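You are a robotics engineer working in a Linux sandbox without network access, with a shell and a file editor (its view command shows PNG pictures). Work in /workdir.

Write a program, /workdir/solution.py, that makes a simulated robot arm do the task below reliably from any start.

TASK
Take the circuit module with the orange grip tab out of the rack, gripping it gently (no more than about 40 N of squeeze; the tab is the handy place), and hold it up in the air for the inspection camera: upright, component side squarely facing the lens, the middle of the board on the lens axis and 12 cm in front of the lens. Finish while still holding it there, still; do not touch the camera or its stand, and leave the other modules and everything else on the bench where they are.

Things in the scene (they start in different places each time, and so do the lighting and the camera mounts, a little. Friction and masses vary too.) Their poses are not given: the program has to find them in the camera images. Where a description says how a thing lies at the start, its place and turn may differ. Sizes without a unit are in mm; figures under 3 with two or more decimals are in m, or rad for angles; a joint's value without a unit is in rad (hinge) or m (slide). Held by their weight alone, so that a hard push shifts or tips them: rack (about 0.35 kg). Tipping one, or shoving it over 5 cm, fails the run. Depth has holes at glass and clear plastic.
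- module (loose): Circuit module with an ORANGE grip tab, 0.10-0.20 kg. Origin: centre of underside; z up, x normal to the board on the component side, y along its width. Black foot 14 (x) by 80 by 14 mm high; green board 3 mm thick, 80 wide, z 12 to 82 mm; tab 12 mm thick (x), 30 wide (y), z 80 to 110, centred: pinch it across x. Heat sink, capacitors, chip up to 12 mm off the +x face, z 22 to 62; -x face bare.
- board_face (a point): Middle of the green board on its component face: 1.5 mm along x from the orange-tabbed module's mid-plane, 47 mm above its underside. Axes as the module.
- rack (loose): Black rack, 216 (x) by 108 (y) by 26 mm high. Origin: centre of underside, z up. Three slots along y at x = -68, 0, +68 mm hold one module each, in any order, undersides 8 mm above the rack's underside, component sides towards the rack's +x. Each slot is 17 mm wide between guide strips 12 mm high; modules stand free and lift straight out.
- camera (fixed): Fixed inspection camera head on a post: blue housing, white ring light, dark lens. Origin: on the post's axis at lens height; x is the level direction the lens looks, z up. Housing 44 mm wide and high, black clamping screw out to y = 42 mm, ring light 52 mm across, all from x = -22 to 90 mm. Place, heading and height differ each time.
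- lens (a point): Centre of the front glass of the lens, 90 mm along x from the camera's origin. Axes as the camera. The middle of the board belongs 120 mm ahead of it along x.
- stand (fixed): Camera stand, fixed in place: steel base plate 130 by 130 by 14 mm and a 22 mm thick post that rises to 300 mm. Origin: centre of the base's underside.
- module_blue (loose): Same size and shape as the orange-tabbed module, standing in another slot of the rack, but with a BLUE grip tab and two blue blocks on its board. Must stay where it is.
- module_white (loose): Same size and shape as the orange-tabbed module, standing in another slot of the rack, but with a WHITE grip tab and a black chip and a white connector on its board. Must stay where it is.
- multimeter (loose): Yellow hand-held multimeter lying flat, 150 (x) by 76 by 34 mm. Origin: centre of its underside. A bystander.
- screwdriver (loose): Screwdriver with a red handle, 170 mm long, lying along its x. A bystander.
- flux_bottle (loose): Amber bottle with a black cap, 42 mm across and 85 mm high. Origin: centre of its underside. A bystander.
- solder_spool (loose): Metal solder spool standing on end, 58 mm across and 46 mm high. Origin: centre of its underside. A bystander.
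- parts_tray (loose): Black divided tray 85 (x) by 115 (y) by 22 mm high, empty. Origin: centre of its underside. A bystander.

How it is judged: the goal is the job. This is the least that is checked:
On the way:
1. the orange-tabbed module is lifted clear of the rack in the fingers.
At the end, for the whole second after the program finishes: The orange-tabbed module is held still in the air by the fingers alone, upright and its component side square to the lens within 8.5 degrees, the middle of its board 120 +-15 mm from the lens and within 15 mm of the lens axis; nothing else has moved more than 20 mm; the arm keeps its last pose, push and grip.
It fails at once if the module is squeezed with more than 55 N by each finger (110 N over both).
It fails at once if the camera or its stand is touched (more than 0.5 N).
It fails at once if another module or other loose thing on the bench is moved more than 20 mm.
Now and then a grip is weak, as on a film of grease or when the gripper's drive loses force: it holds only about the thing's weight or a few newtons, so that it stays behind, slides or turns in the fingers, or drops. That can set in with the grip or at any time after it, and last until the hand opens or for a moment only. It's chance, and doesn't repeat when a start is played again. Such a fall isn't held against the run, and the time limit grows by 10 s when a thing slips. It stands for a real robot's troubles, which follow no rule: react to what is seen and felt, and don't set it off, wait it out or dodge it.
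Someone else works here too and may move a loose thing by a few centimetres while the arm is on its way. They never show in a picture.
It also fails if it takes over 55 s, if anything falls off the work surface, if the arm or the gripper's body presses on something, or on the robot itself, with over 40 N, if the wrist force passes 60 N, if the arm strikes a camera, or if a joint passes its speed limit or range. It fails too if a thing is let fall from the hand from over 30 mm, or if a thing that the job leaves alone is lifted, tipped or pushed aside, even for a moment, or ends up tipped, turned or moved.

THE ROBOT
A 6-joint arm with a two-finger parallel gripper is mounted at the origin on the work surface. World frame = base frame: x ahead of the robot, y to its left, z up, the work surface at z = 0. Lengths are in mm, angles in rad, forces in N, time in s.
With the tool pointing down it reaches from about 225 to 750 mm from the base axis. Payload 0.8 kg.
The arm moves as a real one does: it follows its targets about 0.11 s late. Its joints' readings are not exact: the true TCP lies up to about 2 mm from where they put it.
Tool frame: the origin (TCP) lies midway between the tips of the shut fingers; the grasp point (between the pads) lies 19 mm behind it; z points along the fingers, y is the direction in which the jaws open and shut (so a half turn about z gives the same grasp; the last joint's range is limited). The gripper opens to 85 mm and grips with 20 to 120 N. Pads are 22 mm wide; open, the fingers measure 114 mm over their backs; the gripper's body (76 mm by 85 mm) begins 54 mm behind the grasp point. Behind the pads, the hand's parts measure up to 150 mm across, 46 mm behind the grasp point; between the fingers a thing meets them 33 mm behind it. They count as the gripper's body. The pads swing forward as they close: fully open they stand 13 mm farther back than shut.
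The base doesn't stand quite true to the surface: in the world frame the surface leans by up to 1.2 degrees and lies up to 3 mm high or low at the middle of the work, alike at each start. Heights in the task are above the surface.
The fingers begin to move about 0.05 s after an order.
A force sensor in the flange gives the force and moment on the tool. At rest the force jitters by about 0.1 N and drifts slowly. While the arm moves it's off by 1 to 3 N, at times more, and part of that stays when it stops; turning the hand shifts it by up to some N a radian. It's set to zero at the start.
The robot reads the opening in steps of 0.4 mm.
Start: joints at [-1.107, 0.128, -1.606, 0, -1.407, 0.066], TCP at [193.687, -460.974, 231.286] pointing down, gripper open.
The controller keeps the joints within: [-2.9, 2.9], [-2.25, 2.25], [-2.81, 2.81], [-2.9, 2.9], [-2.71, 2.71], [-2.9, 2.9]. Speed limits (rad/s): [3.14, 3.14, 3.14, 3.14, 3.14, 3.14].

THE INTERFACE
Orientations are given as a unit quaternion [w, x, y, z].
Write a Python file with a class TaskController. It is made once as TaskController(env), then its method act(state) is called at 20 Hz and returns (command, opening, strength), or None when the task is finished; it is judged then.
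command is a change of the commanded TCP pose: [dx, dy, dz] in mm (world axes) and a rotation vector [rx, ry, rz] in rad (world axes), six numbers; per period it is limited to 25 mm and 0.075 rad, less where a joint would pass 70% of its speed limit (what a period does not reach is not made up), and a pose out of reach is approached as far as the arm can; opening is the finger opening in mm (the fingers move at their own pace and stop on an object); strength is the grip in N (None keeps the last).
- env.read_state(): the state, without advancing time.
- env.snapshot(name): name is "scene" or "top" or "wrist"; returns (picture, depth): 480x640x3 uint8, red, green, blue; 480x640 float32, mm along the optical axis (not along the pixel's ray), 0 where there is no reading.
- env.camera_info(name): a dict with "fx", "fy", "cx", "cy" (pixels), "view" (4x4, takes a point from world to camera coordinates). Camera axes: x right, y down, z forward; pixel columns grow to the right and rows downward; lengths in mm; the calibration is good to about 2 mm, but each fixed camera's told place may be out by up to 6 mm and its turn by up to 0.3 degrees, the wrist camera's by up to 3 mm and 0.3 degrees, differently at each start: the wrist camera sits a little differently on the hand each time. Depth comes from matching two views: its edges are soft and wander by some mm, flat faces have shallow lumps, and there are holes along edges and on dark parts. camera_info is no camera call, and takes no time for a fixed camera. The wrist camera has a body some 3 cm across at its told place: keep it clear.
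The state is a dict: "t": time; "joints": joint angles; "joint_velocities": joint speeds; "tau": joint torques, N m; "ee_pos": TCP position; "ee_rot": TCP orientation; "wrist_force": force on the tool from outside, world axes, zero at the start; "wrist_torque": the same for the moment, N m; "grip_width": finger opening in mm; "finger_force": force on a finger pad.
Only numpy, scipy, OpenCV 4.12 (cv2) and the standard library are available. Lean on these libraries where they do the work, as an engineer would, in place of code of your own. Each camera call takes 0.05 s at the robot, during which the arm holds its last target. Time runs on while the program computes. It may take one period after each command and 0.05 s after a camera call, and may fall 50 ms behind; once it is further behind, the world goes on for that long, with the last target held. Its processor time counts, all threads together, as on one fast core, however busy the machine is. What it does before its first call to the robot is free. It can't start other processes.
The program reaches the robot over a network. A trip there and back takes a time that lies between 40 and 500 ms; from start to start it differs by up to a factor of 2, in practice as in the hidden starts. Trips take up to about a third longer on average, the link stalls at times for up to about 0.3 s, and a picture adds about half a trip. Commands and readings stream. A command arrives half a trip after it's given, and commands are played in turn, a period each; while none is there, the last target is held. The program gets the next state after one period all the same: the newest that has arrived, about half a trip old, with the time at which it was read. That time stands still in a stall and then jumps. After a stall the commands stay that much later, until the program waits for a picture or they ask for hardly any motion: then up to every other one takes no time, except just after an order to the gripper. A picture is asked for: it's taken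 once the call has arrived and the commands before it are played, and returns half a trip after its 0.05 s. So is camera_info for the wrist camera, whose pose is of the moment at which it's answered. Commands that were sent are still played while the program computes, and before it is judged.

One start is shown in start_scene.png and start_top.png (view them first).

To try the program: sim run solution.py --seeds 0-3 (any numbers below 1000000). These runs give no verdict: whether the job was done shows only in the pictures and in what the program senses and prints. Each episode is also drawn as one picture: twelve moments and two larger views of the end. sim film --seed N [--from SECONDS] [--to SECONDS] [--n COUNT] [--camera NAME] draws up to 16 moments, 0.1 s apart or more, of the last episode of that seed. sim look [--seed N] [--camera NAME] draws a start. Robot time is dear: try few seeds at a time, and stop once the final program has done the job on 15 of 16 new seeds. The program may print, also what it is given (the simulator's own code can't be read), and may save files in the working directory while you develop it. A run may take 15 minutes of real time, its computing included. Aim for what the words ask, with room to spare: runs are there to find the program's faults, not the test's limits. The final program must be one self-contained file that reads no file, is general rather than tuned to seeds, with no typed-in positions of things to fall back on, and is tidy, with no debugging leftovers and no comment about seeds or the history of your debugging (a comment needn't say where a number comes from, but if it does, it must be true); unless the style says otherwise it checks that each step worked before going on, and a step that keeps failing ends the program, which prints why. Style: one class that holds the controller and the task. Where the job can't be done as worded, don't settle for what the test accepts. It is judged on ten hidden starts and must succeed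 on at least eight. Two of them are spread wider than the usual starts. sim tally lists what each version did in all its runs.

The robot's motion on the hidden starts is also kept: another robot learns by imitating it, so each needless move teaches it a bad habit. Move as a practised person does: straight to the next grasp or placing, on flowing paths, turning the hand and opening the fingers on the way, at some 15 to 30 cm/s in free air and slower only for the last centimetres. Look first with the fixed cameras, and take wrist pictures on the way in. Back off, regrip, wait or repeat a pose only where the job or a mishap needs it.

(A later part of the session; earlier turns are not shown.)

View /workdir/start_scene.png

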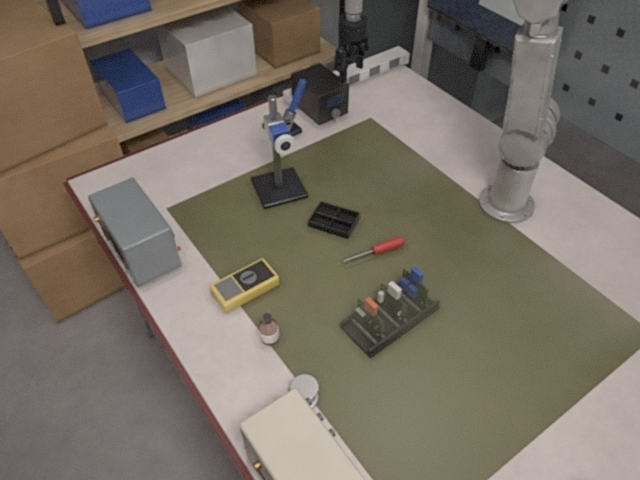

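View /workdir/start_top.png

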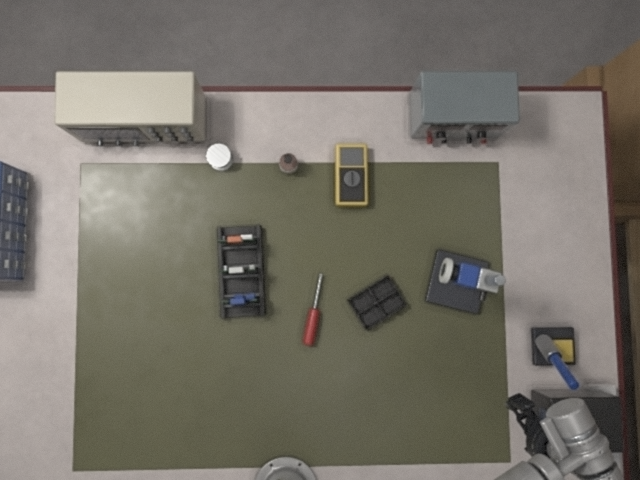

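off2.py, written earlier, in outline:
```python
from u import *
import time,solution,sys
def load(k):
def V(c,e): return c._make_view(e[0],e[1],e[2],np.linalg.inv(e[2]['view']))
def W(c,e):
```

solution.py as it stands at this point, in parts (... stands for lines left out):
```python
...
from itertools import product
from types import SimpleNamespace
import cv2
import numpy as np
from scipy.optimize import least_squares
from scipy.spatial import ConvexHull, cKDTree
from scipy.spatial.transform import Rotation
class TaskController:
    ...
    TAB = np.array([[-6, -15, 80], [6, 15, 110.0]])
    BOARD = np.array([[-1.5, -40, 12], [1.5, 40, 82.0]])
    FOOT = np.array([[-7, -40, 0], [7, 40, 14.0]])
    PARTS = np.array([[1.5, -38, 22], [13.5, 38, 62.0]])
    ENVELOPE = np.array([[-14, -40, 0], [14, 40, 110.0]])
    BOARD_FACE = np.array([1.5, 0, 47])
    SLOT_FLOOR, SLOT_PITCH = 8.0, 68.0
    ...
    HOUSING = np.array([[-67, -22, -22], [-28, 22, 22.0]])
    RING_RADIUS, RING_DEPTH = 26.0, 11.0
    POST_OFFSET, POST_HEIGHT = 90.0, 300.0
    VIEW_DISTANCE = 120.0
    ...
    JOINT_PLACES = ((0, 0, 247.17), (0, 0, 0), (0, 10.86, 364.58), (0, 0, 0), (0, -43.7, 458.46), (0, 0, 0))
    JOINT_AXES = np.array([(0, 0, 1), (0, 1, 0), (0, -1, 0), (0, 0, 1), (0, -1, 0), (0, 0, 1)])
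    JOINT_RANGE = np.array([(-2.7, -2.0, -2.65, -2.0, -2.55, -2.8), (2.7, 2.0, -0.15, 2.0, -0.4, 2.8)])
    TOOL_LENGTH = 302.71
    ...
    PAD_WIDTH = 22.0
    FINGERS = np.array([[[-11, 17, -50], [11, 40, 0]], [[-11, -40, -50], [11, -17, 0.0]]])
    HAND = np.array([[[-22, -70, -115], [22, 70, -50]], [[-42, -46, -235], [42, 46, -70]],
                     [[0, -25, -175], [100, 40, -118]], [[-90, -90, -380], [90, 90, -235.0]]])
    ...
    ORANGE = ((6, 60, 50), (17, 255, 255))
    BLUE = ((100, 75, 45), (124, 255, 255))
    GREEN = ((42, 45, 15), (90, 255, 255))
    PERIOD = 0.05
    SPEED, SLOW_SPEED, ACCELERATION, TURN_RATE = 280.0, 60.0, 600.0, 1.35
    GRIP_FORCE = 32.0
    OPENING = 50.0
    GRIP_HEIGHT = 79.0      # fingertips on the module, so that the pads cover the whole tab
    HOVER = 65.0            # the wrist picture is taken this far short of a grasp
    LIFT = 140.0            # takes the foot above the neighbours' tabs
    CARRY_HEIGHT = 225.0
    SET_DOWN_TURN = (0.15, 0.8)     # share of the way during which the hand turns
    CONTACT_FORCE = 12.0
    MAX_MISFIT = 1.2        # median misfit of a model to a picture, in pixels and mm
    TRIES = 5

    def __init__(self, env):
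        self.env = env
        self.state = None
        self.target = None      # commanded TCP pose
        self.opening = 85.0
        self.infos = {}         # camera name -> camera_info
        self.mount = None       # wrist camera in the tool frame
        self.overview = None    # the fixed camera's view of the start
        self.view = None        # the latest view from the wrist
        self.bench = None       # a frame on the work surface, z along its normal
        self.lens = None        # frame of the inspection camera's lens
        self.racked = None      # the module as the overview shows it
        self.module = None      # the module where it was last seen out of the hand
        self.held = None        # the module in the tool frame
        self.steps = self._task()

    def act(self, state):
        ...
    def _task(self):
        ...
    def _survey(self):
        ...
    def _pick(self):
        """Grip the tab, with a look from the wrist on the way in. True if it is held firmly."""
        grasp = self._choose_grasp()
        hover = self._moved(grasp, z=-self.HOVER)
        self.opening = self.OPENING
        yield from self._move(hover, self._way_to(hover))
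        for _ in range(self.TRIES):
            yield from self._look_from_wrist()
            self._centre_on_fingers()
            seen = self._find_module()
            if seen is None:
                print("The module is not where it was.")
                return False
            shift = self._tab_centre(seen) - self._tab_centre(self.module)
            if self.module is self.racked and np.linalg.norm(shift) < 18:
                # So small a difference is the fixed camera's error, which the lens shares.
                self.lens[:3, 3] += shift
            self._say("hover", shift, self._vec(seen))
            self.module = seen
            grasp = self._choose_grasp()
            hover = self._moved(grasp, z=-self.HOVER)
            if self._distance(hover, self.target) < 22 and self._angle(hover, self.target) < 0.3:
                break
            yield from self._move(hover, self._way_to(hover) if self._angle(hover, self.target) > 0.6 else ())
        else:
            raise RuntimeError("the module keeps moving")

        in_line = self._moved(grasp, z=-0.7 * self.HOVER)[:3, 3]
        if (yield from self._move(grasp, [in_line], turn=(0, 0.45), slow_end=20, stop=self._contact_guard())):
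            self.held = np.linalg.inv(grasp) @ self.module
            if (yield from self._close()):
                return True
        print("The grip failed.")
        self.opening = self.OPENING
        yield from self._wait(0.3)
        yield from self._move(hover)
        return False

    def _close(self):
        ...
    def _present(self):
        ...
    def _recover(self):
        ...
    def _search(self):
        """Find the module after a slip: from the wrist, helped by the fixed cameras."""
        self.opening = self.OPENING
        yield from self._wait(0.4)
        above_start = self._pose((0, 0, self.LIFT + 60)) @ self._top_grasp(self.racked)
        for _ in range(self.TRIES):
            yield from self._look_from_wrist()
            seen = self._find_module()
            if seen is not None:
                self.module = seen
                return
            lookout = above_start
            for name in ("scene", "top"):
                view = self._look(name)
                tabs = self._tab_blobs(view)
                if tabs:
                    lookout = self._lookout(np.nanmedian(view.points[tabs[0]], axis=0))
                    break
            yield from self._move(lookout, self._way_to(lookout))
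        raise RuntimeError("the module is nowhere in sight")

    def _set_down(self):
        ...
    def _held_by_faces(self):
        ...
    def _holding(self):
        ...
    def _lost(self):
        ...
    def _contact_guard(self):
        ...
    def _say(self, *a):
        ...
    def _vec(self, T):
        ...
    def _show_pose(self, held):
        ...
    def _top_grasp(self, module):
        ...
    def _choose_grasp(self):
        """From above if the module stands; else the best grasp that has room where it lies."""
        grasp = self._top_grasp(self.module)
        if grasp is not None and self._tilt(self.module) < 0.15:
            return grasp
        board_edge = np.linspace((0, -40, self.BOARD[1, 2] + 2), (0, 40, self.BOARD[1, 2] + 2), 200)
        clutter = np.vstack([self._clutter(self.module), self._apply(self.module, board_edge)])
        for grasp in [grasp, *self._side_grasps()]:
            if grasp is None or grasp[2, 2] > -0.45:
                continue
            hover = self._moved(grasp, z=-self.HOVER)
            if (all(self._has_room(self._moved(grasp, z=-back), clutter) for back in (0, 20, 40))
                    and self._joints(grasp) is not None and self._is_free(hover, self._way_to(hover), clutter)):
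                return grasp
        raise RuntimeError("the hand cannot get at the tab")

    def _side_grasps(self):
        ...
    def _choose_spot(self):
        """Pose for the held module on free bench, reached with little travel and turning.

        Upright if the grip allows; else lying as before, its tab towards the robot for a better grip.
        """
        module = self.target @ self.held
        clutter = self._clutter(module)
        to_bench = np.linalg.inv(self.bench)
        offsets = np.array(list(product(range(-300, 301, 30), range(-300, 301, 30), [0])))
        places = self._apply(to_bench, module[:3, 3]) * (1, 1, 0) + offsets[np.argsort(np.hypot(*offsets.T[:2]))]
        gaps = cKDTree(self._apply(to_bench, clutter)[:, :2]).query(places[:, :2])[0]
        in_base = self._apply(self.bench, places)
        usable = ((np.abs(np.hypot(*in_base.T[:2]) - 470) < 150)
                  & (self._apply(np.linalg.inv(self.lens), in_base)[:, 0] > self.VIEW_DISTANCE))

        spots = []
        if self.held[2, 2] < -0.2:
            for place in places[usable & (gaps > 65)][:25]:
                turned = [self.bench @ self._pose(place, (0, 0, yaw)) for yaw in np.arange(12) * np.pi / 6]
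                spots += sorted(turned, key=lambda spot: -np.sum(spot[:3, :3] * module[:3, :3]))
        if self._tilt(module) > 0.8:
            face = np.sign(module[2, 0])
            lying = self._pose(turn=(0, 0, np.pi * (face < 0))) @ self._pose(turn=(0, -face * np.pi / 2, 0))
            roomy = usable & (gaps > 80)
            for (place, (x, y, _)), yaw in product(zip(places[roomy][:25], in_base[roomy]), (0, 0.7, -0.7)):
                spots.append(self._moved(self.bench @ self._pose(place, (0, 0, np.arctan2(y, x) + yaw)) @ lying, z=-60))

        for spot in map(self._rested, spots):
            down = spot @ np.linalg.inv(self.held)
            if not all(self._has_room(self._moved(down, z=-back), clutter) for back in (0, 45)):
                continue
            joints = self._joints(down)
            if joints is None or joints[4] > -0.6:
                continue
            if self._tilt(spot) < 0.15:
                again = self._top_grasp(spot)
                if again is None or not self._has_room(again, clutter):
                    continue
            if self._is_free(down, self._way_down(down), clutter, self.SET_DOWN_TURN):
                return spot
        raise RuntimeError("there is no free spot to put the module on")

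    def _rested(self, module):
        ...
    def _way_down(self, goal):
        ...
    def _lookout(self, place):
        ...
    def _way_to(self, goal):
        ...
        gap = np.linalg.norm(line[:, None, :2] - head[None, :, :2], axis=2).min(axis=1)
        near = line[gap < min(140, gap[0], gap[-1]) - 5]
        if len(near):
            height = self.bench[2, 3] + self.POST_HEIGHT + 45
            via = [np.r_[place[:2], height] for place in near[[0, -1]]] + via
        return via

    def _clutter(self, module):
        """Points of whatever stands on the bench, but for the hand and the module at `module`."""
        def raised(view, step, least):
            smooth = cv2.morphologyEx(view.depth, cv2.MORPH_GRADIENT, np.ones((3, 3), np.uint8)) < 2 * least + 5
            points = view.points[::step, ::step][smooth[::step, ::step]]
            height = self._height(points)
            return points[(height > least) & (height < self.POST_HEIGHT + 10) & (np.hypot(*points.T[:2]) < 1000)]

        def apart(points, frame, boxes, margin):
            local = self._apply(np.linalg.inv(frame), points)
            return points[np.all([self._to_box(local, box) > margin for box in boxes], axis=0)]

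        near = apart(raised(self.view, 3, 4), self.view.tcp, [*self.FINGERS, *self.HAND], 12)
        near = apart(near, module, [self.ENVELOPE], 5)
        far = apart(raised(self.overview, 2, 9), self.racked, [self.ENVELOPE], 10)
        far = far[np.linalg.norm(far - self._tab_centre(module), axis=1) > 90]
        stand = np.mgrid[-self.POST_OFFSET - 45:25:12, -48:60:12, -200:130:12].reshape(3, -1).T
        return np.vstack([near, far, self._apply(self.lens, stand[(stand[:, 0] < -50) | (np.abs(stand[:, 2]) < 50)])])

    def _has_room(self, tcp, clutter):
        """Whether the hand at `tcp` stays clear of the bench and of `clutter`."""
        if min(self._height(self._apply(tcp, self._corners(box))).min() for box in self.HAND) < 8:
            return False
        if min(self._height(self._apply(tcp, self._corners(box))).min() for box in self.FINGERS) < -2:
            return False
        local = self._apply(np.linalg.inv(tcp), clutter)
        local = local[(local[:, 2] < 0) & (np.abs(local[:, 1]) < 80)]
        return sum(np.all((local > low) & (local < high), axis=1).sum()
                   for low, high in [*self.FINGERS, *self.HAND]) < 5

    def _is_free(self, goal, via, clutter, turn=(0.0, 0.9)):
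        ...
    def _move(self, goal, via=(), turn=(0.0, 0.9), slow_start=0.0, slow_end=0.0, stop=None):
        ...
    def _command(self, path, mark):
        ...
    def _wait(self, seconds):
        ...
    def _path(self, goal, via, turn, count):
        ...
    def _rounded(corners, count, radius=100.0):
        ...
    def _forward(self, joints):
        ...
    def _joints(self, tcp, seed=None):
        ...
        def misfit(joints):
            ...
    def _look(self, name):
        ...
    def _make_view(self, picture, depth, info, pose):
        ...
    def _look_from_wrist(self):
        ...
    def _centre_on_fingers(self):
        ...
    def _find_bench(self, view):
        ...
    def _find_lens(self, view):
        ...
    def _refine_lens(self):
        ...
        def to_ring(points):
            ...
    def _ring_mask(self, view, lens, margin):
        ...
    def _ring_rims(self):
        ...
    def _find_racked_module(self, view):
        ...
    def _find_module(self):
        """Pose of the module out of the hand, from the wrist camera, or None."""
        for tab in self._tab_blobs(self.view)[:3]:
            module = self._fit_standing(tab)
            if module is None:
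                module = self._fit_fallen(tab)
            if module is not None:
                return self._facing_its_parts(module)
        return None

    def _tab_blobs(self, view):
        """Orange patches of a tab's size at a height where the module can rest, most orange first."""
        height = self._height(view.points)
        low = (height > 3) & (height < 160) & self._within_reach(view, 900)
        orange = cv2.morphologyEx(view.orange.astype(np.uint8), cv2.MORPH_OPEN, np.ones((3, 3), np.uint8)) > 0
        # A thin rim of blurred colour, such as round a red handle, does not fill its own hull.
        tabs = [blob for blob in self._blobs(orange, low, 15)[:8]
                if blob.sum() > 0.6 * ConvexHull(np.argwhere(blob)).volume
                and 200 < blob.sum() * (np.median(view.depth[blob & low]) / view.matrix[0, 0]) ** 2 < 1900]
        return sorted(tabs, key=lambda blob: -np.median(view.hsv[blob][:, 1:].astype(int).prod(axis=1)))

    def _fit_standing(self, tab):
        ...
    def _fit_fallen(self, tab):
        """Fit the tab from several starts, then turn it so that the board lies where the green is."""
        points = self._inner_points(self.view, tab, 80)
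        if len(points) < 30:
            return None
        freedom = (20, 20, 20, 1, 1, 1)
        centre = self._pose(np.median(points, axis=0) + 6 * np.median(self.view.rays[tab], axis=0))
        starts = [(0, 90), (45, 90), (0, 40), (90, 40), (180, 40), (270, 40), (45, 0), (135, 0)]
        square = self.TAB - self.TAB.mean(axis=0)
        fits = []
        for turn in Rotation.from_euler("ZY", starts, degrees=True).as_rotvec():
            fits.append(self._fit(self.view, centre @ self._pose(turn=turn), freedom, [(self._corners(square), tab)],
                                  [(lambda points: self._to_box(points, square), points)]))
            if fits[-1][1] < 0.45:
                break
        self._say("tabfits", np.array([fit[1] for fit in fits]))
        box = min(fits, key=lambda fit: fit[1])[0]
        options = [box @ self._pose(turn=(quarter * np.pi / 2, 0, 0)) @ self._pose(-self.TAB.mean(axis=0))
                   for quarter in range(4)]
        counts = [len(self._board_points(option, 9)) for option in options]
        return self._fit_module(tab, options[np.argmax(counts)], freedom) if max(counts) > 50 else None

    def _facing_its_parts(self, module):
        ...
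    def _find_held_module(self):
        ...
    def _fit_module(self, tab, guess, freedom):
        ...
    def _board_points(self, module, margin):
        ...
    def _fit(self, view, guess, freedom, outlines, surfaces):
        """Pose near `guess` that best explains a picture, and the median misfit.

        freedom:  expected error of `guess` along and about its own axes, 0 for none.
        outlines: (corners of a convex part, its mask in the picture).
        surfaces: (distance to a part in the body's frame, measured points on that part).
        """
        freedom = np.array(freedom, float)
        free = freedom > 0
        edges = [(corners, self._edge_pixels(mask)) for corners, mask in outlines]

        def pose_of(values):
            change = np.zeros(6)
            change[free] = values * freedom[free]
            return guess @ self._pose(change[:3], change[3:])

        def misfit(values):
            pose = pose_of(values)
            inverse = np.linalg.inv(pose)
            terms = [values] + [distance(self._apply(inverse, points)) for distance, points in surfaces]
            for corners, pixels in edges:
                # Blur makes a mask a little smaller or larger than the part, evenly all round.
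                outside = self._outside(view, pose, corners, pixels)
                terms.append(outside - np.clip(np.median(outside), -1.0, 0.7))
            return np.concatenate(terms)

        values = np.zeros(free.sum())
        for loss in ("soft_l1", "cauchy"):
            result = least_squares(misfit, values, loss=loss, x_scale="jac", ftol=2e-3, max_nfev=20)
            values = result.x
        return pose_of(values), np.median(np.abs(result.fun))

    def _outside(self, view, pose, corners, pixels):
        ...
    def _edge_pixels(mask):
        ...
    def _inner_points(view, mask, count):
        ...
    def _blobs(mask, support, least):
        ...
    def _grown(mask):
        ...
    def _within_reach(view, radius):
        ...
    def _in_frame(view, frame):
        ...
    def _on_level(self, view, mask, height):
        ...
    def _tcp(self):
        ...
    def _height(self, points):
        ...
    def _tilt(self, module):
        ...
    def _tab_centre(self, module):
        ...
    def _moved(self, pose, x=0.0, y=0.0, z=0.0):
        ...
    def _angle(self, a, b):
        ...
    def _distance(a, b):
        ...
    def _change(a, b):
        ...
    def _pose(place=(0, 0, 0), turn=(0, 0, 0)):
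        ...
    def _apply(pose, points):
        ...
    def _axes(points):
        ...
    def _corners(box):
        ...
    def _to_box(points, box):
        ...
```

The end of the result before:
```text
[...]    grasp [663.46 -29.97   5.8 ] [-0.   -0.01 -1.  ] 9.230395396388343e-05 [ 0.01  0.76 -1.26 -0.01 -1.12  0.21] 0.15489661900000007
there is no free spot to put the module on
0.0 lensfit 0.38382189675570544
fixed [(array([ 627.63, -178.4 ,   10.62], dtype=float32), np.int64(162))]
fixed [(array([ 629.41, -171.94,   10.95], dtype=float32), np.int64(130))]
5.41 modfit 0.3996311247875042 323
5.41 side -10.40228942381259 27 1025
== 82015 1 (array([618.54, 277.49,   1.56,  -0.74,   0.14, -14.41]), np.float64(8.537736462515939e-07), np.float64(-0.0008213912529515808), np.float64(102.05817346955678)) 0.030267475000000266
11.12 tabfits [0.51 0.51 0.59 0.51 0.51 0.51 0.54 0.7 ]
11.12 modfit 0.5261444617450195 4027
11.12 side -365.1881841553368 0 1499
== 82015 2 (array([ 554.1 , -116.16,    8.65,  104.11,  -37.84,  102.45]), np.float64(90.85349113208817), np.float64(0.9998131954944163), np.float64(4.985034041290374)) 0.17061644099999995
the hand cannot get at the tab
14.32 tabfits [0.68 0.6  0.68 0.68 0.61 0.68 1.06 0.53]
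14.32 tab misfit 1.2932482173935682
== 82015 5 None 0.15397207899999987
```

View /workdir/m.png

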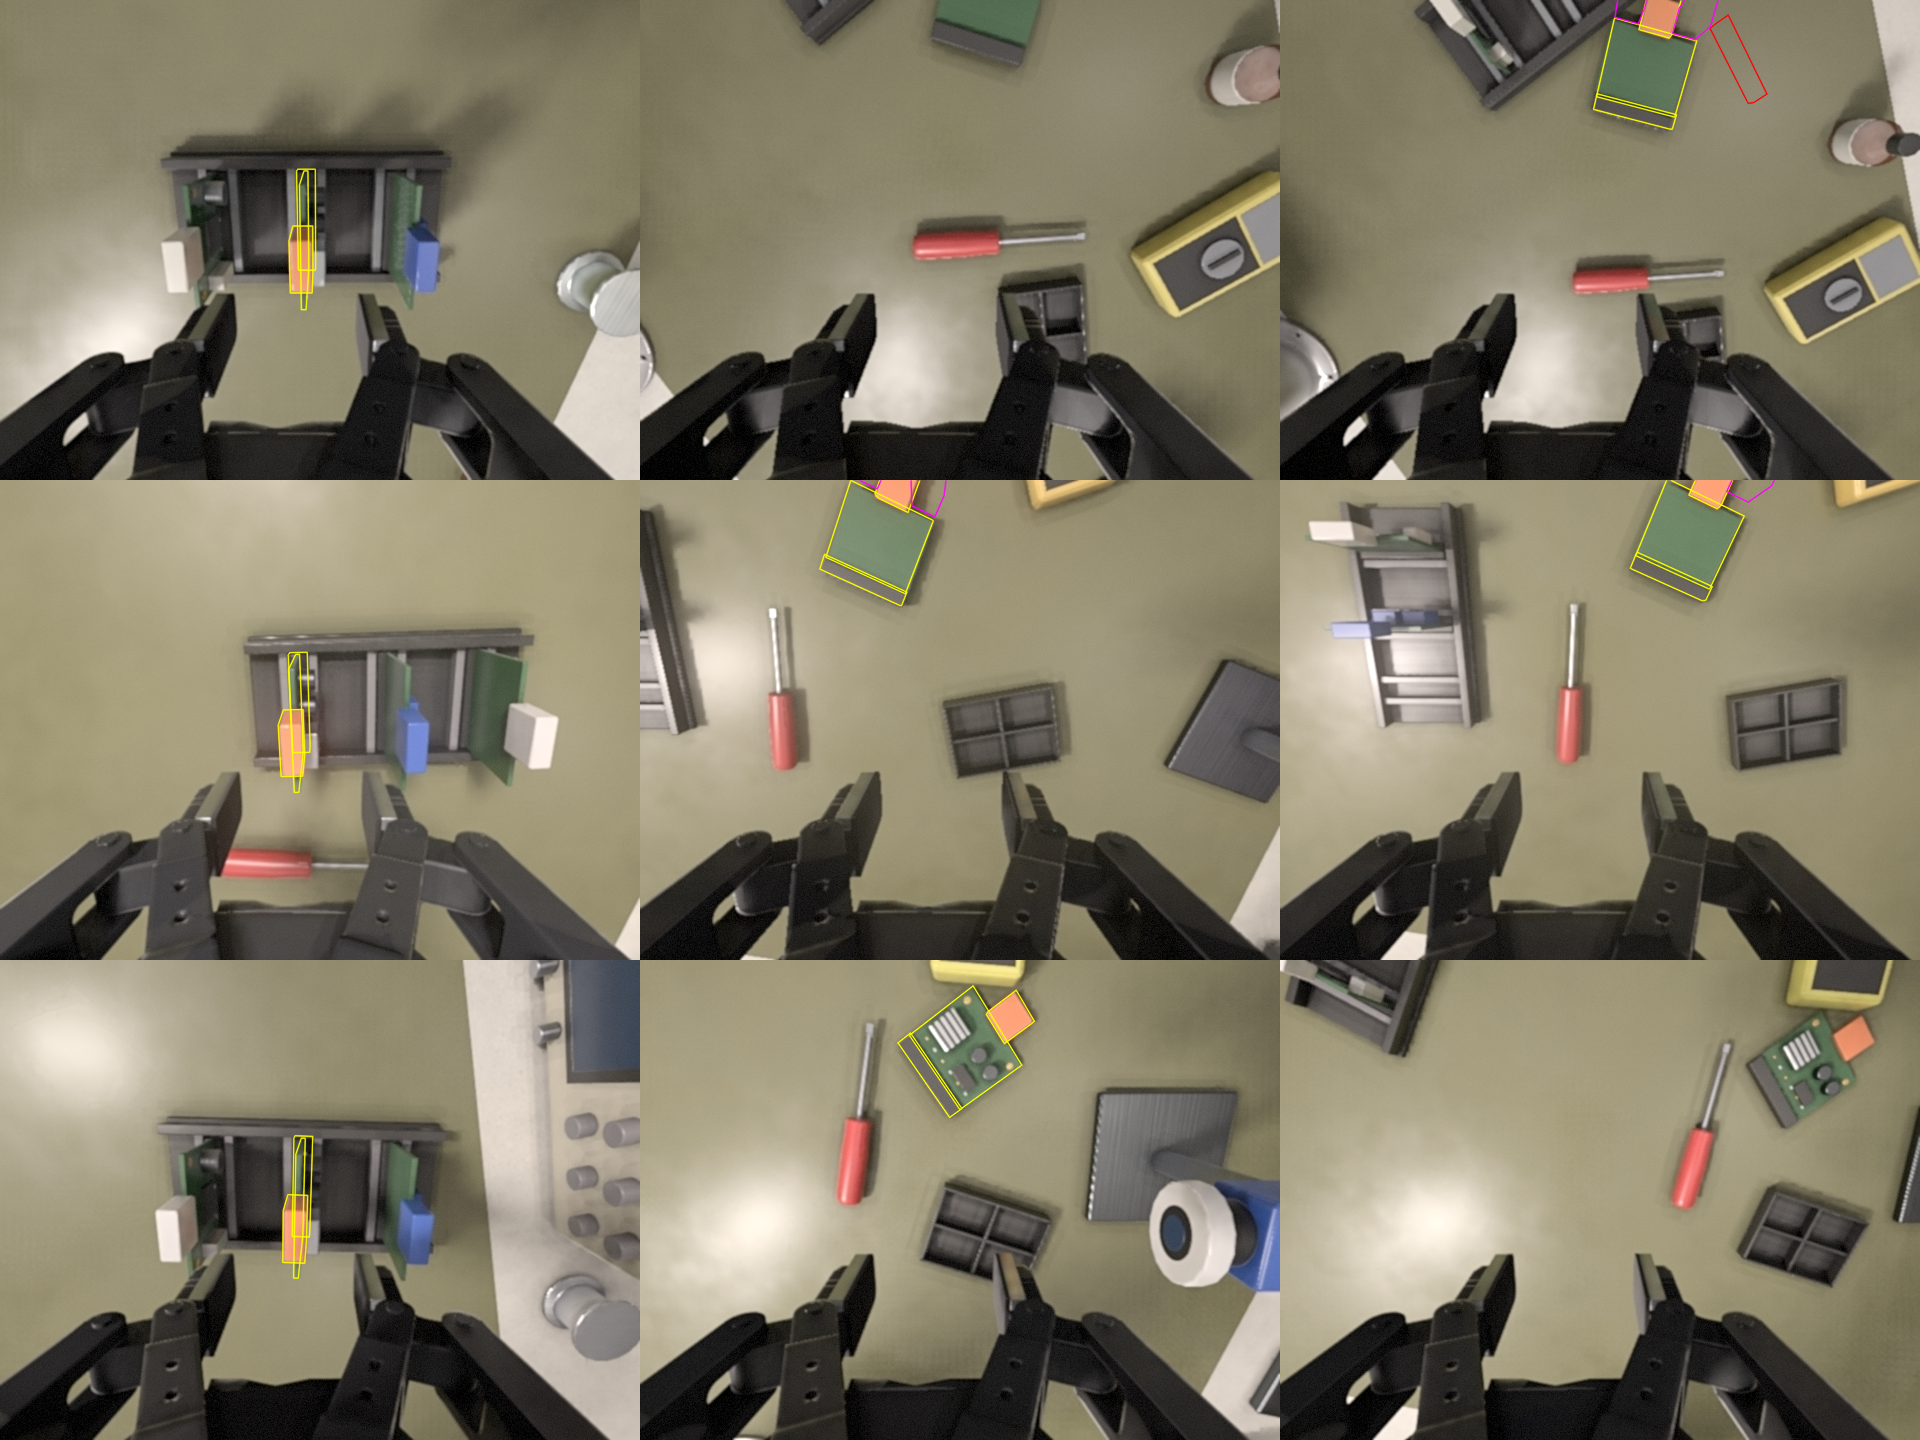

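```bash
cd /workdir; python3 - <<'E'
exec(open('ed.py').read())
rep("np.median(np.abs(result.fun))","np.minimum(np.abs(result.fun), 3).mean()")
rep("and the median misfit","and the mean misfit")
rep("MAX_MISFIT = 1.2        # median misfit","MAX_MISFIT = 1.5        # mean misfit")
rep("if fits[-1][1] < 0.45:","if fits[-1][1] < 0.6:")
rep(".query(places[:, :2])[0]",".query(places[:, :2], k=[6])[0][:, 0]")
between("    def _clutter","    def _has_room",'''    def _obstacles(self, view, module, least):
        """Points of a view at least `least` above the bench, but for the hand and the module."""
        smooth = cv2.morphologyEx(view.depth, cv2.MORPH_GRADIENT, np.ones((3, 3), np.uint8)) < 2 * least + 5
        points = view.points[::2, ::2][smooth[::2, ::2]]
        height = self._height(points)
        points = points[(height > least) & (height < self.POST_HEIGHT + 10) & (np.hypot(*points.T[:2]) < 1000)]
        points = points[np.unique(np.round(points / 3) @ (1e6, 1e3, 1), return_index=True)[1]]
        in_tool = self._apply(np.linalg.inv(view.tcp), points)
        keep = [self._to_box(in_tool, box) > 14 for box in (*self.FINGERS, *self.HAND)]
        keep.append(self._to_box(self._apply(np.linalg.inv(module), points), self.ENVELOPE) > least + 1)
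        return points[np.all(keep, axis=0)]

    def _clutter(self):
        """Points of all that stands on the bench; near the module, only from the finer wrist views."""
        far = self._obstacles(self.overview, self.racked, 9)
        far = far[np.linalg.norm(far - self._tab_centre(self.module), axis=1) > 70]
        near = [self._obstacles(view, module, 5) for view, module in self.sightings[-4:]]
        stand = np.mgrid[-self.POST_OFFSET - 30:15:10, -40:50:10, -200:130:10].reshape(3, -1).T
        stand = stand[(stand[:, 0] < -self.POST_OFFSET + 30) | (np.abs(stand[:, 2]) < 45)]
        return np.vstack([far, *near, self._apply(self.lens, stand)])

''')
rep("self._clutter(self.module)","self._clutter()"); rep("self._clutter(module)","self._clutter()")
rep("""                return self._facing_its_parts(module)
""","""                module = self._facing_its_parts(module)
                self.sightings.append((self.view, module))
                return module
""")
rep("""        self.bench = None ""","""        self.sightings = []     # (wrist view, the module's pose in it)
        self.bench = None """)
between("        above_start =","        raise RuntimeError(\"the module is nowhere",'''        for _ in range(self.TRIES):
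            yield from self._look_from_wrist()
            seen = self._find_module()
            if seen is None:
                place = self._tab_from_afar()
                lookout = self._lookout(self._tab_centre(self.racked) if place is None else place)
            else:
                self.module = seen
                lookout = self._lookout(self._tab_centre(seen))
                if self._tilt(seen) < self.UPRIGHT or self._distance(lookout, self.target) < 70:
                    return
            yield from self._move(lookout, self._way_to(lookout))
''')
rep("    def _tab_blobs",'''    def _tab_from_afar(self):
        """Rough place of the tab from a fixed camera, or None."""
        for name in ("scene", "top"):
            view = self._look(name)
            for tab in self._tab_blobs(view):
                place = np.nanmedian(view.points[tab], axis=0)
                if np.sum(np.linalg.norm(view.points[view.green] - place, axis=1) < 80) > 30:
                    return place
        return None

    def _tab_blobs''')
rep("self._tilt(self.module) < 0.15","self._tilt(self.module) < self.UPRIGHT"); rep("self._tilt(spot) < 0.15","self._tilt(spot) < self.UPRIGHT")
rep("    CONTACT_FORCE =","    UPRIGHT = 0.15          # a module that leans less than this counts as standing\n    CONTACT_FORCE =")
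save()
E
python3 off2.py | grep -v -e side -e modfit
cat > a5.py <<'E'
from off2 import *
out=[]
for k in (87869,41686,82015):
    c,P,L,F=load(k); c._say=lambda *a:0
    W(c,P[5]); c.module=c._find_module(); cl=c._clutter(); h=c._height(cl)
    C=cv2.applyColorMap(np.clip(h*2+60,0,255).astype(np.uint8),cv2.COLORMAP_TURBO)[:,0,::-1]
    im=np.zeros((800,650,3),np.uint8)
    for p,cc in zip(cl,C): cv2.circle(im,(int(p[0]-200),int(400-p[1])),1,tuple(int(x) for x in cc[::-1]),-1)
    out.append(im)
cv2.imwrite('m.png',np.hstack(out))
E
python3 a5.py
```

View /workdir/m.png

```text
0.0 lensfit 1.086298499609417
fixed [(array([578.2 , 176.9 ,  16.66], dtype=float32), np.int64(150))]
fixed [(array([582.05, 177.87,  12.45], dtype=float32), np.int64(165))]
== 87869 1 (array([488.06, 240.37,   4.77,  -0.92,   0.33,  11.45]), np.float64(0.0), np.float64(-0.007246402418363153), np.float64(102.17303422517767)) 0.026345208999999925
== 87869 2 None 0.007156257999999971
12.04 tabfits [0.57]
== 87869 5 (array([520.56, 103.25,  13.11, -41.9 ,  83.76,  41.09]), np.float64(90.06737684748182), np.float64(-0.9998571662892973), np.float64(12.587304989325919)) 0.05545890099999995
the hand cannot get at the tab
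0.0 lensfit 0.5350995037672059
fixed [(array([654.06, -24.08,  20.09], dtype=float32), np.int64(173))]
fixed [(array([645.13, -18.82,  14.61], dtype=float32), np.int64(198))]
== 41686 1 (array([404.59, 220.42,   4.97,  -0.93,   0.22,  10.85]), np.float64(0.0), np.float64(-0.005421707431764705), np.float64(102.47381408741646)) 0.03205600600000014
10.3 tabfits [0.54]
== 41686 2 (array([556.34,  -5.43,  15.05,   8.96,  91.15, -10.55]), np.float64(91.4837098343459), np.float64(-0.9994883485134897), np.float64(12.09335195764695)) 0.050749237
   grasp [650.5  -26.2    7.52] [-0.28  0.04 -0.96] -0.2824936385735437 [-0.01  0.98 -0.92  0.04 -1.52  0.2 ] 0.15410235900000013
there is no free spot to put the module on
13.62 tabfits [0.55]
== 41686 5 (array([557.49,  -9.07,  13.79,   8.15,  89.76,  -9.26]), np.float64(90.04446799427723), np.float64(-0.9999243883078941), np.float64(12.861201747179017)) 0.06324172999999988
   grasp [663.46 -29.97   5.8 ] [-0.   -0.01 -1.  ] 9.230395396388343e-05 [ 0.01  0.76 -1.26 -0.01 -1.12  0.21] 0.180892979
there is no free spot to put the module on
0.0 lensfit 0.4880118634492575
fixed [(array([ 627.63, -178.4 ,   10.62], dtype=float32), np.int64(162))]
fixed [(array([ 629.41, -171.94,   10.95], dtype=float32), np.int64(130))]
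== 82015 1 (array([618.54, 277.49,   1.56,  -0.74,   0.14, -14.41]), np.float64(8.537736462515939e-07), np.float64(-0.0008213912529515808), np.float64(102.05817346955678)) 0.03140288300000016
11.12 tabfits [0.56]
== 82015 2 (array([ 554.1 , -116.16,    8.65,  104.11,  -37.84,  102.45]), np.float64(90.85349346987621), np.float64(0.9998131925877611), np.float64(4.985034357370023)) 0.06181221799999981
the hand cannot get at the tab
14.32 tabfits [0.77 0.76 0.78 0.78 0.76 0.78 1.35 1.08]
== 82015 5 (array([ 554.13, -117.72,   11.29,  106.31,  -38.89,  102.87]), np.float64(92.31193274870633), np.float64(0.9993430977641202), np.float64(5.213143776193533)) 0.1718625890000003
the hand cannot get at the tab
0.0 lensfit 1.086298499609417
0.0 lensfit 0.5350995037672059
0.0 lensfit 0.4880118634492575
```

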